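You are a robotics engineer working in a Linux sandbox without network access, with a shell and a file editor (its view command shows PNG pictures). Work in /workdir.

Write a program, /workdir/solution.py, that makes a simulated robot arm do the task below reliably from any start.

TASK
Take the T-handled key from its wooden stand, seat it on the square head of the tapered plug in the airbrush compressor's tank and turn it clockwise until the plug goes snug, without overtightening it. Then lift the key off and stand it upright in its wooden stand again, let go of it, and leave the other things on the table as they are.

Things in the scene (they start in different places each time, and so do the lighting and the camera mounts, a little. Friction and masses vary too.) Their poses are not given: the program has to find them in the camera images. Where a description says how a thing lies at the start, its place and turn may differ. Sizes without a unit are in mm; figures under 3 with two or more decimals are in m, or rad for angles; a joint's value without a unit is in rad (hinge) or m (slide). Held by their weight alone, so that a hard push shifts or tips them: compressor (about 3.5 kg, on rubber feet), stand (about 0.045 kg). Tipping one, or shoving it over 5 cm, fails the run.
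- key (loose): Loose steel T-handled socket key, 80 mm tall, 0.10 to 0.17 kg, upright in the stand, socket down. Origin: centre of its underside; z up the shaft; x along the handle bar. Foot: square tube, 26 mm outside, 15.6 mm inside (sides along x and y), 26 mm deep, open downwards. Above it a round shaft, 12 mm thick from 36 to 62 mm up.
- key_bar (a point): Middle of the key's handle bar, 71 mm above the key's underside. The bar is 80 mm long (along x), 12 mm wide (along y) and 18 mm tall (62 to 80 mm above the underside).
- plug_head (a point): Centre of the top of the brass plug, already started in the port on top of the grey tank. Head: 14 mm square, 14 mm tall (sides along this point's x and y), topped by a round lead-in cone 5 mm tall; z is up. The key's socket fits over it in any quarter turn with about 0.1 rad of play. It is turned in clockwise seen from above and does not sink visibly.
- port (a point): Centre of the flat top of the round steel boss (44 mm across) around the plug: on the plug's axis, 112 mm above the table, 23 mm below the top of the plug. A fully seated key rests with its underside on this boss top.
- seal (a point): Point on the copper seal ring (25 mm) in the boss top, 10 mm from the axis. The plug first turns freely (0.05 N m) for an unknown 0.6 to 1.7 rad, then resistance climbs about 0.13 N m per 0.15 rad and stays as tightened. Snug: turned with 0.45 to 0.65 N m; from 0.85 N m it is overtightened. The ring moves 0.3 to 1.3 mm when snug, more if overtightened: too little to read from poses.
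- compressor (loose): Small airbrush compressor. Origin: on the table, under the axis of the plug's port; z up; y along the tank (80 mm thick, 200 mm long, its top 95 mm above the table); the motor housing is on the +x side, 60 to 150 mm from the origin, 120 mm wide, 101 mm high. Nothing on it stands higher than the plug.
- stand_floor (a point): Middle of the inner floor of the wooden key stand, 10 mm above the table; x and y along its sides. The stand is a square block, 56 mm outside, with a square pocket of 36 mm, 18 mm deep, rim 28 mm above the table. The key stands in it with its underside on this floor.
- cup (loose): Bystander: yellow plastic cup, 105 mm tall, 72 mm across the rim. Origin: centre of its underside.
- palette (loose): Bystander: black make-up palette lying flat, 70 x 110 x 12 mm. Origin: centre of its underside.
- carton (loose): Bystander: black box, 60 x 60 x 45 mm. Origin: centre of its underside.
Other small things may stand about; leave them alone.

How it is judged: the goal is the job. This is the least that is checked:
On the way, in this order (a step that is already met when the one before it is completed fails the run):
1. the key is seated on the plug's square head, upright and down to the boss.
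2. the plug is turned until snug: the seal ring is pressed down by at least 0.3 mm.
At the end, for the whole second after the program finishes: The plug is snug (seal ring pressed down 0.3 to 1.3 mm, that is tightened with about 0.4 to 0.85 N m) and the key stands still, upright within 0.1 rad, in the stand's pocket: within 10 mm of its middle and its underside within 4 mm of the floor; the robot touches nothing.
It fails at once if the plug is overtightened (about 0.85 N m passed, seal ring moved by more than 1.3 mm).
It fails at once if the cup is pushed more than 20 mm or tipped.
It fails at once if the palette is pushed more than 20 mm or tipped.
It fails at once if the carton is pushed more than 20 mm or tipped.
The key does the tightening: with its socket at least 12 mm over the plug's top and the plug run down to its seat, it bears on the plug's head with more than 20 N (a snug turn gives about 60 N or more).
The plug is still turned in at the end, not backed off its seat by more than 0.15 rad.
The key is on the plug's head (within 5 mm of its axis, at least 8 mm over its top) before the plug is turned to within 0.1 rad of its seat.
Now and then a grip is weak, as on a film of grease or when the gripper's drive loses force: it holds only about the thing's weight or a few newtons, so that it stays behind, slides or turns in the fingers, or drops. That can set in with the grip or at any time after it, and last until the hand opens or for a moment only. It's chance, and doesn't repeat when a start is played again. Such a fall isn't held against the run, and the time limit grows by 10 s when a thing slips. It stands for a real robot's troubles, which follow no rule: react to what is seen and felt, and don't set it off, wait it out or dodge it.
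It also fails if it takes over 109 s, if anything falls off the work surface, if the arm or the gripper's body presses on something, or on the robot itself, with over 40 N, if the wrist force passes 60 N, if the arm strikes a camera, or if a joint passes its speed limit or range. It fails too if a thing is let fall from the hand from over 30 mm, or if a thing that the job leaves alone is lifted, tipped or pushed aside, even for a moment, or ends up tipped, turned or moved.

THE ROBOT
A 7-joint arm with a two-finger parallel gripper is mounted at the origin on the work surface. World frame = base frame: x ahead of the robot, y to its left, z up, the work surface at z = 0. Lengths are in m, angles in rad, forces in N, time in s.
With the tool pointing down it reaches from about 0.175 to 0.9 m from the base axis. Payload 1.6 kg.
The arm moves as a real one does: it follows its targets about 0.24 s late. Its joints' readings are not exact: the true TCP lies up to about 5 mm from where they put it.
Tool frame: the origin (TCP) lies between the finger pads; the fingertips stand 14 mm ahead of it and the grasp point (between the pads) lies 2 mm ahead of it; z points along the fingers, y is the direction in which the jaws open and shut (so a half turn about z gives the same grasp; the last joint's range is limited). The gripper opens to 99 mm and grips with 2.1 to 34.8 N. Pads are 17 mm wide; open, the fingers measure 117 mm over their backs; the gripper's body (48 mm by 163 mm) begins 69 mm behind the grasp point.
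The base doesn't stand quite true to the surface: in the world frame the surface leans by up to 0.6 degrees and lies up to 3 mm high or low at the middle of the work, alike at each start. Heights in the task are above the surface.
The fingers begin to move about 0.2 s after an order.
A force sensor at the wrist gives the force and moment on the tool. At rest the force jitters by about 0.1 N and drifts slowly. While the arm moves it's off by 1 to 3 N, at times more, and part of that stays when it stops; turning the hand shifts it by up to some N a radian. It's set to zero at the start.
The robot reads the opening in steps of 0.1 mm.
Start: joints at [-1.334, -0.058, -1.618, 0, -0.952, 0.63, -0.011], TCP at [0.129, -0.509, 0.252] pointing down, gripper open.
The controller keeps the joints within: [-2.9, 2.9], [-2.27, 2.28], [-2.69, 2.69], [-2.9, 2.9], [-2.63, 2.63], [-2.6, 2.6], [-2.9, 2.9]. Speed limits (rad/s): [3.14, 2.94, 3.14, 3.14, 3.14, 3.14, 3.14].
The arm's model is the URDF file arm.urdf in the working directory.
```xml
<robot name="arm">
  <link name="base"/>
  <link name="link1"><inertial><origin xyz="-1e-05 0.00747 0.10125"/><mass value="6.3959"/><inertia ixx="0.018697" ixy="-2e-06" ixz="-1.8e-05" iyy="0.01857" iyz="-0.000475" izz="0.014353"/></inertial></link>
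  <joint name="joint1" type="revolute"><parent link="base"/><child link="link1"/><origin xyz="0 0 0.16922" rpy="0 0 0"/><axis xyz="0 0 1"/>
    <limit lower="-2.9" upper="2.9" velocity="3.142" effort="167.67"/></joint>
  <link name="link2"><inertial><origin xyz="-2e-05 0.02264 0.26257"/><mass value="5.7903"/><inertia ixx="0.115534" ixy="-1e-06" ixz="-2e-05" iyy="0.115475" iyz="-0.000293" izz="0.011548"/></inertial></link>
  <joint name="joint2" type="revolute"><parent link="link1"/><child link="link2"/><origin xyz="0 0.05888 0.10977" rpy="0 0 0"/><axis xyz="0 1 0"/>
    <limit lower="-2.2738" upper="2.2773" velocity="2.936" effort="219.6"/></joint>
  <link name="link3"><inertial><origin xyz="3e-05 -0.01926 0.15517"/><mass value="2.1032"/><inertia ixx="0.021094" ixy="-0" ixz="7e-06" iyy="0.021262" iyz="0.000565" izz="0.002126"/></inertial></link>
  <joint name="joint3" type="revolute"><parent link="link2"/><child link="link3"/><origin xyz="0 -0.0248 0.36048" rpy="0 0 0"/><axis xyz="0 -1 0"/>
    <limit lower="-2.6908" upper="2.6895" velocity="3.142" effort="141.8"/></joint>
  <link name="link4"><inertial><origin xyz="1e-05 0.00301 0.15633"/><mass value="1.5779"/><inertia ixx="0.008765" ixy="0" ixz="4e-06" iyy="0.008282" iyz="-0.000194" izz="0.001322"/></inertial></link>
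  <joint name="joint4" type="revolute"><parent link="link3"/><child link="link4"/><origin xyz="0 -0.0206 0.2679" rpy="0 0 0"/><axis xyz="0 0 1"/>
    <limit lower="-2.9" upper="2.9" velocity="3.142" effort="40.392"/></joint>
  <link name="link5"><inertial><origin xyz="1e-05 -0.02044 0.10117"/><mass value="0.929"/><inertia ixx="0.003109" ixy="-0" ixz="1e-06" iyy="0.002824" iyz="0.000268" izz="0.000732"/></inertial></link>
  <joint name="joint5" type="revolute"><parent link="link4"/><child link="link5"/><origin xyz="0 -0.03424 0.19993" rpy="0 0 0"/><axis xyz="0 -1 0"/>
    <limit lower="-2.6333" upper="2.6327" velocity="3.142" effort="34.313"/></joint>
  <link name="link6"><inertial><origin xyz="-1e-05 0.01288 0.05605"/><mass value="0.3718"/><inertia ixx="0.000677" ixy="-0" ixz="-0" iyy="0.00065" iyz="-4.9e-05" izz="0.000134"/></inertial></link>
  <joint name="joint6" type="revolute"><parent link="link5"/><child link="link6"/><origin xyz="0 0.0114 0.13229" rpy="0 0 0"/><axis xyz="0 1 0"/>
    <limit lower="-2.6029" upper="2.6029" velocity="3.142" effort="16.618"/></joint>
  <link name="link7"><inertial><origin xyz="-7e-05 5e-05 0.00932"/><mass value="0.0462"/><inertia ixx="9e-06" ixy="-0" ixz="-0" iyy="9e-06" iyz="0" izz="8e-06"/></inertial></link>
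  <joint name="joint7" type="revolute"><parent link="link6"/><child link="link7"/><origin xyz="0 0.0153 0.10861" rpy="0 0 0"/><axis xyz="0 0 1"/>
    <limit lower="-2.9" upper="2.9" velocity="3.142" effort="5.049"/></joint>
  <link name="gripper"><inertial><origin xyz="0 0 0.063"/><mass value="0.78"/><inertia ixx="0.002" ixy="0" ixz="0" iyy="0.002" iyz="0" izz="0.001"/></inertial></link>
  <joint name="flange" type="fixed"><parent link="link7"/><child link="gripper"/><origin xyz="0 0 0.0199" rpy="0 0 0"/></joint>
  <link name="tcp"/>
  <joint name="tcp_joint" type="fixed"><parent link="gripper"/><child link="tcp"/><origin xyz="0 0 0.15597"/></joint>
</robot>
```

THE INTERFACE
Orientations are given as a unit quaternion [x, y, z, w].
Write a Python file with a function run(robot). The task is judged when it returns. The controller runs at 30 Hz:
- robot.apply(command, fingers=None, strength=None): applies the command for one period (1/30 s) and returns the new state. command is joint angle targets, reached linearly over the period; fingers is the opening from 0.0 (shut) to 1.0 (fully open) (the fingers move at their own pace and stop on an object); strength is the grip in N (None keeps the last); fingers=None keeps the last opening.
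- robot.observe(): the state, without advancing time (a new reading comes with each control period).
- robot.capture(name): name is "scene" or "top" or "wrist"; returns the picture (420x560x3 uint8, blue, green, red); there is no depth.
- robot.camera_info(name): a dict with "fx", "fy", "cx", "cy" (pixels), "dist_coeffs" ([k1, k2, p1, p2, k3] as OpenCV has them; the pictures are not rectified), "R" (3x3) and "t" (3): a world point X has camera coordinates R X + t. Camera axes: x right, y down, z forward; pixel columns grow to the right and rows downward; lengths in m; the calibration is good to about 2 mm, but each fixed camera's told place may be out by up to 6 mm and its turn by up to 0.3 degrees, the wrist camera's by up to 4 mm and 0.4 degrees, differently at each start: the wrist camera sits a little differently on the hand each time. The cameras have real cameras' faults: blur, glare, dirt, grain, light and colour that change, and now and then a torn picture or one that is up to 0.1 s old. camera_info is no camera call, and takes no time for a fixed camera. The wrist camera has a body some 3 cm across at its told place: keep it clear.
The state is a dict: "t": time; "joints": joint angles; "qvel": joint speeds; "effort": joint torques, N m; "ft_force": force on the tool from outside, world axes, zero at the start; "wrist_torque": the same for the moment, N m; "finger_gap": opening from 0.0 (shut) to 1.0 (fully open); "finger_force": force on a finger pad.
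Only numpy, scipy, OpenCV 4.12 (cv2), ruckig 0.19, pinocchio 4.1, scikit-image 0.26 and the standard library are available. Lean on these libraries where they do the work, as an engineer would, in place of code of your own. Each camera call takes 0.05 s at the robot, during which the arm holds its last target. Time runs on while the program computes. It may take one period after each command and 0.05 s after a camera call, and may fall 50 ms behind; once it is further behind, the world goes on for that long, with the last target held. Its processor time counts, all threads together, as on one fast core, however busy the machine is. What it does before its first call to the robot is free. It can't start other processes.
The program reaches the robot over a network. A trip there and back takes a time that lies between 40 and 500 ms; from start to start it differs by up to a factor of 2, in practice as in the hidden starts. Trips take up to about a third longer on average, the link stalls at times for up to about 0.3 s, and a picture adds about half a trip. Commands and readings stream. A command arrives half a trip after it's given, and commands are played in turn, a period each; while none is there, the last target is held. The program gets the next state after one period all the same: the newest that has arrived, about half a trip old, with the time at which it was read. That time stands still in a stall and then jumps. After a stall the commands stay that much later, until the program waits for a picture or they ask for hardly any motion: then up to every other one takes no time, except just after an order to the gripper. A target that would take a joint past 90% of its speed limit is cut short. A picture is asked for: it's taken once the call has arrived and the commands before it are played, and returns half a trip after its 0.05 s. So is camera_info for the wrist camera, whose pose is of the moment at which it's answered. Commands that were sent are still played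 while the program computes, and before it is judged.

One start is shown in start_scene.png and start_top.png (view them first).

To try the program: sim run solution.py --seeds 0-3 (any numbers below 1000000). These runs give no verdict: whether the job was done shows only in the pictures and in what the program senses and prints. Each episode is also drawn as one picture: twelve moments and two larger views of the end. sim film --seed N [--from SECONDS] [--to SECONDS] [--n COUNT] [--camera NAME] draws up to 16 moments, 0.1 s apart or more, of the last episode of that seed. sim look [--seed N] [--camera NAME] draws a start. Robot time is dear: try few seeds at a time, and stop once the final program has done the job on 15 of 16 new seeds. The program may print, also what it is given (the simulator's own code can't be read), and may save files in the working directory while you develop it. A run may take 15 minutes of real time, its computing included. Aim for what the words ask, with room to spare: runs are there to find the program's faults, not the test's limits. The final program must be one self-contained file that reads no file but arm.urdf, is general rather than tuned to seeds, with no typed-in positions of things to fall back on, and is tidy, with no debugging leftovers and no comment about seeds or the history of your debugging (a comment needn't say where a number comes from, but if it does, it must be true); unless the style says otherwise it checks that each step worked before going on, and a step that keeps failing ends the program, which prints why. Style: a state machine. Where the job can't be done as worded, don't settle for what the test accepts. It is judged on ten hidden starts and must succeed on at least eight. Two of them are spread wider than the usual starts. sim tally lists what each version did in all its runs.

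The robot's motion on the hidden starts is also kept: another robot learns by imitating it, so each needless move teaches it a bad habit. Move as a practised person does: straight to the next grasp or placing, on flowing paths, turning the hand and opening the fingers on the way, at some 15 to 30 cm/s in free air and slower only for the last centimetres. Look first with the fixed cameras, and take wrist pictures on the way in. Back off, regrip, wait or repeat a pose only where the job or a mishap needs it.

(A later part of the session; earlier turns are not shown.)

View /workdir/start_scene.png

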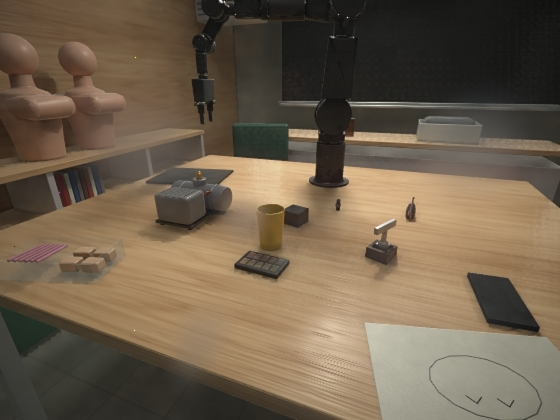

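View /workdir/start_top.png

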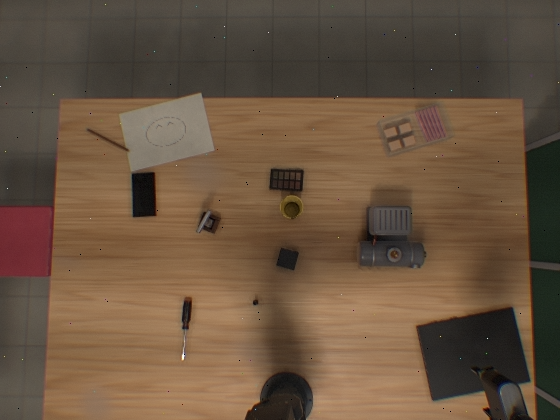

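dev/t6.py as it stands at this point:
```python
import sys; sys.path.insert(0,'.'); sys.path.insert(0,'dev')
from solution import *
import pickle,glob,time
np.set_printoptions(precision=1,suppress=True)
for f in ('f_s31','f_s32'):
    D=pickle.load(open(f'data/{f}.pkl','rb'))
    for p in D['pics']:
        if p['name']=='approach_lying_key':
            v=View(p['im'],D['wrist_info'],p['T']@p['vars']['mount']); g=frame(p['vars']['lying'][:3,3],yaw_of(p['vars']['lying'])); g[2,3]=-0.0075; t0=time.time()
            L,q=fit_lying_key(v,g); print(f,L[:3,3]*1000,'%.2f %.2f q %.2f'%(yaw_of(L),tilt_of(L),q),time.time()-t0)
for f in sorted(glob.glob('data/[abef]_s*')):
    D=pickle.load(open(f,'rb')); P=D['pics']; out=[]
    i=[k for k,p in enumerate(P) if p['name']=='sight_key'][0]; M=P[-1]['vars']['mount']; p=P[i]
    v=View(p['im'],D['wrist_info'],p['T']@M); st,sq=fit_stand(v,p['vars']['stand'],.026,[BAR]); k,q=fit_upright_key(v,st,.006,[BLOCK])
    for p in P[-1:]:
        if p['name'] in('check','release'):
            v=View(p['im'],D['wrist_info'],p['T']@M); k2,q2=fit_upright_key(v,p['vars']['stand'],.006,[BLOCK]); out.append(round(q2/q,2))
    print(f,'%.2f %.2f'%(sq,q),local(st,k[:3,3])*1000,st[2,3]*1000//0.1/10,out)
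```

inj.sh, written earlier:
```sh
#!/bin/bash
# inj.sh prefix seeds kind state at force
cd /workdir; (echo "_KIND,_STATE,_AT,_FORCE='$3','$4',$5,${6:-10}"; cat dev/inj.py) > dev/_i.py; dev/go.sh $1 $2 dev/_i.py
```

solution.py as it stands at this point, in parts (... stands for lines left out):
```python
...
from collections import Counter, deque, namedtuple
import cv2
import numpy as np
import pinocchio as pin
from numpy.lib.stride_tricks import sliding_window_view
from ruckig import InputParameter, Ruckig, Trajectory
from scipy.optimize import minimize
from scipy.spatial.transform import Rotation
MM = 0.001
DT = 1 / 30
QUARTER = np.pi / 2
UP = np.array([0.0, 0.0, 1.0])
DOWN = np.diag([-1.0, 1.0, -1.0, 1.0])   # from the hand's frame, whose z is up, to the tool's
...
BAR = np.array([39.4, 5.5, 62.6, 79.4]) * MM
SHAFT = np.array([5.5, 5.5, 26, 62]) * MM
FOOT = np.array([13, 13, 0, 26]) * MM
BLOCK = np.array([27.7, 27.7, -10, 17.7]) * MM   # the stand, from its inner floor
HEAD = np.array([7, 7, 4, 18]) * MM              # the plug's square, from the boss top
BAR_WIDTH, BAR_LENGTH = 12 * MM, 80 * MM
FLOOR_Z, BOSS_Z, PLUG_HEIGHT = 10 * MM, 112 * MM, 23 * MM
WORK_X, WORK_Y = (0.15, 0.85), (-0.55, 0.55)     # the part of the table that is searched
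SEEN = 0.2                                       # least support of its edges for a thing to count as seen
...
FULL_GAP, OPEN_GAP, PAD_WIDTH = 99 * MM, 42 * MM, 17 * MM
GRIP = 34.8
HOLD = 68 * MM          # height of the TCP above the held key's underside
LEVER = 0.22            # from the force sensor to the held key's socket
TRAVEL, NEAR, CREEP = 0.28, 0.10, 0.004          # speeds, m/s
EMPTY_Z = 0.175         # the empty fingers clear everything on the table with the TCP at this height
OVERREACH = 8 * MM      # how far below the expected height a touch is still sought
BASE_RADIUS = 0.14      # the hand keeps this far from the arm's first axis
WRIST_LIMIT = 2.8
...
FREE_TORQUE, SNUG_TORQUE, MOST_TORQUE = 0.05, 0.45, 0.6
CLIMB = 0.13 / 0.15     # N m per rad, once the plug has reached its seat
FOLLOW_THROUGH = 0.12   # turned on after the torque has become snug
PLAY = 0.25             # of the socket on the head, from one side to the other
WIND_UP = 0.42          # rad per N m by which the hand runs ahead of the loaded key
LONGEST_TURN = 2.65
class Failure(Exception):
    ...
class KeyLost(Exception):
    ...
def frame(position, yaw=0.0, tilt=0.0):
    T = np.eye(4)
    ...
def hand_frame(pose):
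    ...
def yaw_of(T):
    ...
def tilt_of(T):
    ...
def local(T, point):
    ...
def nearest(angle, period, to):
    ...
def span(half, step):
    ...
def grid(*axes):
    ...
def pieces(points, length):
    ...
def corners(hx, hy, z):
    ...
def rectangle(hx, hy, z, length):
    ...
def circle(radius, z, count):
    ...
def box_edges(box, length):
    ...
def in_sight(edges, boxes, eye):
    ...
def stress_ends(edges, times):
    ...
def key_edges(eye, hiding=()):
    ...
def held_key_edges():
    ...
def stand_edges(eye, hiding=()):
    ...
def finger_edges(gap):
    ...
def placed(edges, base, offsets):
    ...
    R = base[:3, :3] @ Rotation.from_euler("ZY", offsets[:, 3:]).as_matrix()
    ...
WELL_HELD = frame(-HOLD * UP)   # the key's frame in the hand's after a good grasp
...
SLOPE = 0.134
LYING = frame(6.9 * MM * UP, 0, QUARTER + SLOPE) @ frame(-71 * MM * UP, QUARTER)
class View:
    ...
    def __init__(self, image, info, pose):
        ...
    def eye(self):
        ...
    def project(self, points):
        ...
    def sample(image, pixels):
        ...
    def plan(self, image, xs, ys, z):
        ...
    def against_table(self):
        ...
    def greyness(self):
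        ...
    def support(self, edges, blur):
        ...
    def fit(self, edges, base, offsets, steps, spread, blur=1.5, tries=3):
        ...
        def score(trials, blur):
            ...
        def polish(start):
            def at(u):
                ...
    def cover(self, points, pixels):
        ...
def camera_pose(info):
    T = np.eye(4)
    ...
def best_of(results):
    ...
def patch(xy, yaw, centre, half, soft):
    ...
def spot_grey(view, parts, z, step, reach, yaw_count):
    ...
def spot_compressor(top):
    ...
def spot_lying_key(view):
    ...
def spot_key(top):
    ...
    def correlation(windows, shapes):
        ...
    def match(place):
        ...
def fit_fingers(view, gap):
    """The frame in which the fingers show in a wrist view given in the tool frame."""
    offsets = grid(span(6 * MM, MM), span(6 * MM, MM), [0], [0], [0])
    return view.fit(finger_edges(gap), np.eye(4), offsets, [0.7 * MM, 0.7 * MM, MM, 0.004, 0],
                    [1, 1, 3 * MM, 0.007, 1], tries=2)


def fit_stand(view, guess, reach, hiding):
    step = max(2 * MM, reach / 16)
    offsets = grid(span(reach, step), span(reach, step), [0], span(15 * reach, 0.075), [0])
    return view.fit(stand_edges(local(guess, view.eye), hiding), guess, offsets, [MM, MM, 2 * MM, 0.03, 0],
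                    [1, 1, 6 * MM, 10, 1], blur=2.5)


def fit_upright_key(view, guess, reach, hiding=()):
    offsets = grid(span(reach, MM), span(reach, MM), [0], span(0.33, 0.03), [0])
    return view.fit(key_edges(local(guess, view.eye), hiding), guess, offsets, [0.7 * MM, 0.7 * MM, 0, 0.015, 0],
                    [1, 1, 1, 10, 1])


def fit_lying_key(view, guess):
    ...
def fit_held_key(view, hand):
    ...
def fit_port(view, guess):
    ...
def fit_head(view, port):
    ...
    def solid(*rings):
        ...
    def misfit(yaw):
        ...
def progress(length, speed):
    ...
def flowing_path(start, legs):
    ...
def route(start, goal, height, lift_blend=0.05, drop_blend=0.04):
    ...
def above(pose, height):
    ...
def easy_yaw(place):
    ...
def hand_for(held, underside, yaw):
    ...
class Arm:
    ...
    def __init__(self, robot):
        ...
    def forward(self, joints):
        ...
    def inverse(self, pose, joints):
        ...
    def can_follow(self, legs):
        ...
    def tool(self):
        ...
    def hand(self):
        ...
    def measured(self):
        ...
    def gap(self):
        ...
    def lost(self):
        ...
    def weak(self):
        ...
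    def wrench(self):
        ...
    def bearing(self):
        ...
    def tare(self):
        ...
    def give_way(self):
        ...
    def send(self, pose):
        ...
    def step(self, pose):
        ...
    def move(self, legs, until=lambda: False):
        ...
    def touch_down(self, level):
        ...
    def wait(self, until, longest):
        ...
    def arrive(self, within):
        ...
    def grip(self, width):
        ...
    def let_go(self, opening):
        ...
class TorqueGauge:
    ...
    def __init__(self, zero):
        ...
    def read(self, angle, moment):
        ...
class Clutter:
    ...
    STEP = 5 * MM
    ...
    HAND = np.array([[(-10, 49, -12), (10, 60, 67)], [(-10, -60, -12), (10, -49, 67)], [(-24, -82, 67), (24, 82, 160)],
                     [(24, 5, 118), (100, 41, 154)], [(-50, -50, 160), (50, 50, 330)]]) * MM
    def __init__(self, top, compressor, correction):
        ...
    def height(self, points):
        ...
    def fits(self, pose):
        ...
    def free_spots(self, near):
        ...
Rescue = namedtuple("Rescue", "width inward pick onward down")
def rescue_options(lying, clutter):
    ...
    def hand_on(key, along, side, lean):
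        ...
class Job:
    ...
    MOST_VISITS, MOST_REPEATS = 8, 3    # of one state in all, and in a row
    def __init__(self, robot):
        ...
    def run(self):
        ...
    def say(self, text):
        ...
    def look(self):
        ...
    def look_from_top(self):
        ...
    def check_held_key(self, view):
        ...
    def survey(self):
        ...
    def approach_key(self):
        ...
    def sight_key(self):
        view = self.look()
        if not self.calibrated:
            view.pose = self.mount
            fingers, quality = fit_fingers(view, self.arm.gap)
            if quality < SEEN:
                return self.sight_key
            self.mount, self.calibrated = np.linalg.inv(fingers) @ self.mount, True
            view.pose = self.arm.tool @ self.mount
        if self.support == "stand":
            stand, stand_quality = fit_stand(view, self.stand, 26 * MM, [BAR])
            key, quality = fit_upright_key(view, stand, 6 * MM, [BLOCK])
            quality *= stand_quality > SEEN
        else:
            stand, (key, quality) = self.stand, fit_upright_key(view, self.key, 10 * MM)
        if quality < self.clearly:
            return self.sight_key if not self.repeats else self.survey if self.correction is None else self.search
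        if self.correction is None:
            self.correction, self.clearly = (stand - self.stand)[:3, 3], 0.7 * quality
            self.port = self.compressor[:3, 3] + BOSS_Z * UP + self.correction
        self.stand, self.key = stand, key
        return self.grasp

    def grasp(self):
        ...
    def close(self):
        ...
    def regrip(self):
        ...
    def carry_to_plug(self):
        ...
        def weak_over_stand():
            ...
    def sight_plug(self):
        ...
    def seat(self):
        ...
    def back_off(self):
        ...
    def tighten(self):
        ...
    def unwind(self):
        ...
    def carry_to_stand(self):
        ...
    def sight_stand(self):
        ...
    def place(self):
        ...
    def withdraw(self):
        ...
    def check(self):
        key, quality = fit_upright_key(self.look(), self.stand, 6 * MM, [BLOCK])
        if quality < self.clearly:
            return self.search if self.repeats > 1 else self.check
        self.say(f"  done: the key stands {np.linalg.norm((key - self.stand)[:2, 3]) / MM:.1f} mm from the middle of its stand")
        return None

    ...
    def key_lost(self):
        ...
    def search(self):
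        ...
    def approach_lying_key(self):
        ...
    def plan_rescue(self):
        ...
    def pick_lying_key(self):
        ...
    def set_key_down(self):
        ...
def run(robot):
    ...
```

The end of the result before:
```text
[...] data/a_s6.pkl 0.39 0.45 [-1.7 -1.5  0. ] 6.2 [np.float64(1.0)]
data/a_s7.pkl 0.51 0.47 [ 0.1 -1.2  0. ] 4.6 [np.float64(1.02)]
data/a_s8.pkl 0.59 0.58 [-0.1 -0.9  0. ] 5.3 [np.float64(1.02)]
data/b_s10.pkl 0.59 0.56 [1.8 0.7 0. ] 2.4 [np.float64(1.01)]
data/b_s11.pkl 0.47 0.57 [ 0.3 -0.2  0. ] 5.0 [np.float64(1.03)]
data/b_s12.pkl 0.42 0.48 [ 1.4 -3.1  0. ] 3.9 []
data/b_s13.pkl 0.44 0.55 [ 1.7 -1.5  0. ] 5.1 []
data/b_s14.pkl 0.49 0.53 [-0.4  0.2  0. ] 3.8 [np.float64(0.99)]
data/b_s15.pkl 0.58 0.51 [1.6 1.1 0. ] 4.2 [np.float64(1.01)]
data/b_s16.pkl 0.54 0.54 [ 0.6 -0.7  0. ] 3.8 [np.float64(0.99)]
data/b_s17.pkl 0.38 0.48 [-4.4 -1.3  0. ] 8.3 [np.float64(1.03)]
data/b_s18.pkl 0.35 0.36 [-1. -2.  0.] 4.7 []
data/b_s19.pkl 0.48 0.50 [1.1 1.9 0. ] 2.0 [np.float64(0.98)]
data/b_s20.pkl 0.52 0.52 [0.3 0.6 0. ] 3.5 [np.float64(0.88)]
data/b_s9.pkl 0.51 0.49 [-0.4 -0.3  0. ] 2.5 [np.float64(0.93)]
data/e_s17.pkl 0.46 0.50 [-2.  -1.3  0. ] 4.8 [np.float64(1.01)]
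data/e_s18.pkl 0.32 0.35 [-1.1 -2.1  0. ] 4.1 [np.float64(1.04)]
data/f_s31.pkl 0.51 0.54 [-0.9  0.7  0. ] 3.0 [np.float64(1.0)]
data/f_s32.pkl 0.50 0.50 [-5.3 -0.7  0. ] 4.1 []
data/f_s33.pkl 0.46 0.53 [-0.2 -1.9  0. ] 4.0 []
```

```bash
cd /workdir; python3 - <<'E'
s=open('solution.py').read()
a=s.index("def fit_stand("); b=s.index("def fit_upright_key")
s=s[:a]+'''def fit_stand(view, guess, reach, hiding):
    edges, step = stand_edges(local(guess, view.eye), hiding), max(2 * MM, reach / 16)
    wide = grid(span(reach, step), span(reach, step), [0], span(15 * reach, 0.075), [0])
    rough, _ = view.fit(edges, guess, wide, [MM, MM, 0, 0.03, 0], np.ones(5), blur=2.5, tries=2)
    close = grid(span(5 * MM, MM), span(3 * MM, MM), span(9 * MM, 3 * MM), span(0.03, 0.03), [0])
    return view.fit(edges, rough, close, [0.7 * MM, 0.7 * MM, 1.5 * MM, 0.02, 0], [1, 1, 8 * MM, 1, 1], blur=1.0)


'''+s[b:]
s=s.replace("stand, 6 * MM, [BLOCK])","stand, 8 * MM, [BLOCK])")
open('solution.py','w').write(s)
E
python3 dev/t6.py | tail -21; dev/inj.sh g 34-35 weak tighten 25 10; dev/inj.sh h 36-36 drop carry_to_stand 20;  dev/inj.sh i 37-38 drop carry_to_stand 75
```

```text
data/a_s5.pkl 0.52 0.55 [ 2.8 -0.1  0. ] 1.4 [np.float64(0.98)]
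data/a_s6.pkl 0.39 0.45 [-1.7 -1.5  0. ] 5.9 [np.float64(1.0)]
data/a_s7.pkl 0.51 0.47 [ 0.1 -1.2  0. ] 4.7 [np.float64(1.02)]
data/a_s8.pkl 0.60 0.58 [-0.  -0.9  0. ] 5.0 [np.float64(1.02)]
data/b_s10.pkl 0.59 0.56 [1.8 0.7 0. ] 2.3 [np.float64(1.0)]
data/b_s11.pkl 0.47 0.56 [ 0.4 -0.2  0. ] 5.5 [np.float64(1.03)]
data/b_s12.pkl 0.43 0.48 [ 1.4 -3.   0. ] 3.1 []
data/b_s13.pkl 0.45 0.55 [ 1.6 -1.5  0. ] 5.0 []
data/b_s14.pkl 0.49 0.53 [-0.5  0.2  0. ] 3.5 [np.float64(0.99)]
data/b_s15.pkl 0.58 0.51 [1.6 1.1 0. ] 3.9 [np.float64(1.01)]
data/b_s16.pkl 0.54 0.55 [ 0.6 -0.7  0. ] 3.3 [np.float64(0.98)]
data/b_s17.pkl 0.46 0.50 [-1.9 -1.   0. ] 4.9 [np.float64(1.0)]
data/b_s18.pkl 0.35 0.37 [-1.4 -1.9  0. ] 3.4 []
data/b_s19.pkl 0.48 0.50 [1.1 1.9 0. ] 1.8 [np.float64(0.98)]
data/b_s20.pkl 0.53 0.52 [0.3 0.6 0. ] 3.1 [np.float64(0.88)]
data/b_s9.pkl 0.52 0.50 [-0.5 -0.3  0. ] 2.3 [np.float64(0.93)]
data/e_s17.pkl 0.46 0.50 [-2.  -1.3  0. ] 4.8 [np.float64(1.01)]
data/e_s18.pkl 0.32 0.35 [-1.1 -2.   0. ] 3.8 [np.float64(1.03)]
data/f_s31.pkl 0.51 0.54 [-0.9  0.7  0. ] 2.7 [np.float64(0.99)]
data/f_s32.pkl 0.50 0.50 [-5.3 -0.6  0. ] 3.8 []
data/f_s33.pkl 0.47 0.55 [ 0.7 -2.3  0. ] 1.1 []
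seed 34: ran (36.27 s, 0.9 s of it while the program computed)
  peaks (forces smoothed over 0.04 s; joint_speed as a share of its limit): {'wrist_N': 12.43, 'joint_speed': 0.33}
      0.1 s  survey
                spot_compressor [456.0, -232.0, 0.0] yaw -0.10 tilt 0.000 0.88
                spot_key [534.0, 206.0, 10.0] yaw 0.52 tilt -0.000 1.09
      0.7 s  approach_key
      4.3 s  sight_key
                fit_fingers [2.0, 2.4, 0.5] yaw -0.00 tilt -0.000 0.79
                fit_stand [535.7, 207.7, 3.7] yaw 0.47 tilt -0.000 0.58
                fit_upright_key [536.0, 209.8, 3.7] yaw 0.55 tilt -0.000 0.55
      5.4 s  grasp
      6.8 s  close
      7.6 s  carry_to_plug
     10.5 s  sight_plug
                fit_held_key [-0.0, 0.0, -67.4] yaw -0.00 tilt -0.002 0.48
                fit_port [453.0, -233.7, 104.9] 0.52
                fit_head 1.4726215563702154 0.28
     11.4 s  seat
     16.5 s  tighten
    INJECT weak tighten 25
     17.7 s  unwind
     19.4 s  regrip
     20.1 s  close
     20.7 s  tighten
     24.7 s    snug at 0.53 N m after 1.92 rad
     24.7 s  carry_to_stand
     28.7 s  sight_stand
                fit_held_key [0.1, -0.1, -68.9] yaw -0.00 tilt 0.006 0.53
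                fit_stand [535.8, 207.7, 3.6] yaw 0.46 tilt -0.000 0.51
     29.6 s  place
                touch 0.8
     32.7 s  withdraw
     34.0 s  check
                fit_upright_key [535.8, 207.6, 3.7] yaw 0.45 tilt -0.000 0.55
     34.9 s    done: the key stands 0.1 mm from the middle of its stand
seed 35: ran (32.16 s, 0.9 s of it while the program computed)
  peaks (forces smoothed over 0.04 s; joint_speed as a share of its limit): {'wrist_N': 11.88, 'joint_speed': 0.36}
      0.1 s  survey
                spot_compressor [432.0, 86.0, 0.0] yaw 0.31 tilt -0.000 0.80
                spot_key [538.0, -298.0, 10.0] yaw 0.63 tilt -0.000 1.12
      0.6 s  approach_key
      3.1 s  sight_key
                fit_fingers [1.9, -0.3, 2.6] yaw -0.01 tilt -0.000 0.73
                fit_stand [531.6, -304.7, 1.8] yaw 0.48 tilt -0.000 0.54
                fit_upright_key [533.2, -303.9, 1.8] yaw 0.62 tilt -0.000 0.51
      4.2 s  grasp
      5.5 s  close
      6.3 s  carry_to_plug
      9.0 s  sight_plug
                fit_held_key [-0.4, 0.5, -69.2] yaw 0.00 tilt -0.011 0.54
                fit_port [429.2, 85.5, 103.2] 0.57
                fit_head 0.9817477042468102 0.32
      9.9 s  seat
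     13.7 s  tighten
    INJECT weak tighten 25
     14.9 s  unwind
     16.7 s  regrip
     17.2 s  close
     17.9 s  tighten
     20.9 s    snug at 0.47 N m after 1.39 rad
     20.9 s  carry_to_stand
     24.7 s  sight_stand
                fit_held_key [-0.1, 0.3, -70.5] yaw 0.00 tilt 0.000 0.46
                fit_stand [531.8, -305.2, 2.2] yaw 0.49 tilt -0.000 0.56
     25.5 s  place
                touch 0.9
     28.6 s  withdraw
     30.0 s  check
                fit_upright_key [532.1, -304.5, 1.8] yaw 0.47 tilt -0.000 0.49
     30.8 s    done: the key stands 0.8 mm from the middle of its stand
2 run
seed 36: ran (32.63 s, 0.86 s of it while the program computed)
  peaks (forces smoothed over 0.04 s; joint_speed as a share of its limit): {'wrist_N': 10.44, 'joint_speed': 0.27}
      0.1 s  survey
                spot_compressor [504.0, -346.0, 0.0] yaw 0.10 tilt -0.000 0.91
                spot_key [506.0, 282.0, 10.0] yaw 0.52 tilt -0.000 1.04
      0.5 s  approach_key
      4.4 s  sight_key
                fit_fingers [-0.9, -0.9, 1.9] yaw 0.00 tilt -0.000 0.72
                fit_stand [509.4, 284.7, 4.4] yaw 0.45 tilt -0.000 0.56
                fit_upright_key [508.3, 282.9, 4.4] yaw 0.49 tilt -0.000 0.56
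      5.3 s  grasp
      6.6 s  close
      7.3 s  carry_to_plug
     10.9 s  sight_plug
                fit_held_key [-1.2, 0.1, -68.9] yaw -0.00 tilt 0.011 0.45
                fit_port [500.9, -344.4, 105.4] 0.53
                fit_head 0.9817477042468102 0.27
     11.8 s  seat
     16.6 s  tighten
     20.5 s    snug at 0.52 N m after 1.93 rad
     20.5 s  carry_to_stand
    INJECT drop carry_to_stand 20
     25.2 s  sight_stand
                fit_held_key [0.8, -0.0, -72.4] yaw 0.00 tilt -0.007 0.54
     26.0 s    the key has moved in the fingers
                fit_stand [509.3, 284.5, 4.3] yaw 0.44 tilt -0.000 0.55
     26.0 s  place
                touch -0.2
     29.3 s  withdraw
     30.6 s  check
                fit_upright_key [509.1, 284.6, 4.4] yaw 0.44 tilt -0.000 0.54
     31.2 s    done: the key stands 0.2 mm from the middle of its stand
1 run
seed 37: ran (31.81 s, 1.12 s of it while the program computed)
  peaks (forces smoothed over 0.04 s; joint_speed as a share of its limit): {'wrist_N': 11.9, 'joint_speed': 0.22}
      0.1 s  survey
                spot_compressor [432.0, 176.0, 0.0] yaw 0.10 tilt -0.000 0.82
                spot_key [590.0, -230.0, 10.0] yaw -0.52 tilt 0.000 1.11
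      0.7 s  approach_key
      3.3 s  sight_key
                fit_fingers [0.7, 1.6, 2.8] yaw -0.00 tilt -0.000 0.73
                fit_stand [584.8, -233.2, 0.6] yaw -0.54 tilt -0.000 0.60
                fit_upright_key [583.9, -231.4, 0.6] yaw -0.62 tilt -0.000 0.60
      4.4 s  grasp
      5.8 s  close
      6.7 s  carry_to_plug
      9.5 s  sight_plug
                fit_held_key [-0.3, 0.5, -67.0] yaw 0.00 tilt 0.001 0.56
                fit_port [427.9, 167.7, 102.6] 0.58
                fit_head 0.916297857297023 0.25
     10.4 s  seat
     14.4 s  tighten
     18.0 s    snug at 0.55 N m after 1.69 rad
     18.0 s  carry_to_stand
    INJECT drop carry_to_stand 75
     21.6 s  key_lost
     21.6 s  search
                spot_lying_key [510.2, -74.2, 0.0] yaw 0.92 tilt -0.000 0.61
                spot_lying_key [434.4, -153.1, 0.0] yaw -1.96 tilt -0.000 0.61
     24.0 s  search
                spot_lying_key [510.5, -120.3, 0.0] yaw 1.05 tilt -0.000 0.54
                spot_lying_key [537.5, -93.3, 0.0] yaw 1.05 tilt -0.000 0.56
     26.8 s  search
                spot_lying_key [466.2, 46.8, 0.0] yaw -2.49 tilt -0.000 0.53
                spot_lying_key [537.5, -93.3, 0.0] yaw 1.05 tilt -0.000 0.54
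    Stopped: the key is lost, and does not lie flat on the open table.
seed 38: ran (64.45 s, 2.51 s of it while the program computed)
  peaks (forces smoothed over 0.04 s; joint_speed as a share of its limit): {'wrist_N': 15.72, 'joint_speed': 0.59}
      0.1 s  survey
                spot_compressor [456.0, -316.0, 0.0] yaw -0.10 tilt 0.000 0.90
                spot_key [602.0, 130.0, 10.0] yaw 0.10 tilt -0.000 0.88
      0.6 s  approach_key
      4.2 s  sight_key
                fit_fingers [1.4, 0.0, -0.3] yaw -0.00 tilt -0.000 0.66
                fit_stand [601.5, 126.5, 5.7] yaw -0.01 tilt -0.000 0.47
                fit_upright_key [600.9, 124.2, 5.7] yaw 0.05 tilt -0.000 0.50
      5.0 s  grasp
      6.3 s  close
      7.1 s  carry_to_plug
      7.5 s    the grip is weak
      7.5 s  carry_to_stand
      8.6 s  key_lost
      8.6 s  approach_key
      8.9 s  sight_key
                fit_stand [600.7, 126.0, 4.8] yaw -0.02 tilt -0.000 0.48
                fit_upright_key [600.1, 123.6, 4.8] yaw 0.02 tilt -0.000 0.49
      9.6 s  grasp
     11.0 s  close
     11.7 s  carry_to_plug
     14.7 s  sight_plug
                fit_held_key [-0.2, -0.1, -68.5] yaw 0.00 tilt 0.002 0.44
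                fit_port [448.5, -323.6, 106.1] 0.52
                fit_head 0.9490227807719166 0.27
     15.5 s  seat
     20.4 s  tighten
     25.0 s    snug at 0.54 N m after 2.40 rad
     25.0 s  carry_to_stand
    INJECT drop carry_to_stand 75
     27.4 s  key_lost
     27.4 s  search
                spot_lying_key [554.2, -127.3, 0.0] yaw -3.01 tilt -0.000 0.90
                spot_lying_key [557.2, -118.3, 0.0] yaw -3.01 tilt -0.000 0.91
     29.9 s  approach_lying_key
                fit_lying_key [559.6, -121.0, -5.2] yaw -3.09 tilt 0.254 0.51
     33.3 s  plan_rescue
     33.3 s  pick_lying_key
                touch -1.6
     39.2 s  set_key_down
                touch -3.4
     48.4 s  approach_key
     50.6 s  sight_key
                fit_upright_key [618.4, -124.0, -5.2] yaw -1.09 tilt 0.000 0.35
     51.5 s  sight_key
                fit_upright_key [621.5, -130.3, -5.2] yaw -1.09 tilt 0.000 0.35
     51.9 s  grasp
     53.2 s  close
     54.0 s  carry_to_stand
     56.8 s  sight_stand
                fit_held_key [-1.2, -0.8, -64.6] yaw 0.00 tilt 0.001 0.44
                fit_stand [600.8, 125.9, 5.9] yaw -0.02 tilt -0.000 0.49
     57.8 s  place
                touch 0.2
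     61.0 s  withdraw
     62.2 s  check
                fit_upright_key [598.2, 124.8, 4.8] yaw -0.03 tilt -0.000 0.52
     63.0 s    done: the key stands 2.9 mm from the middle of its stand
2 run
```

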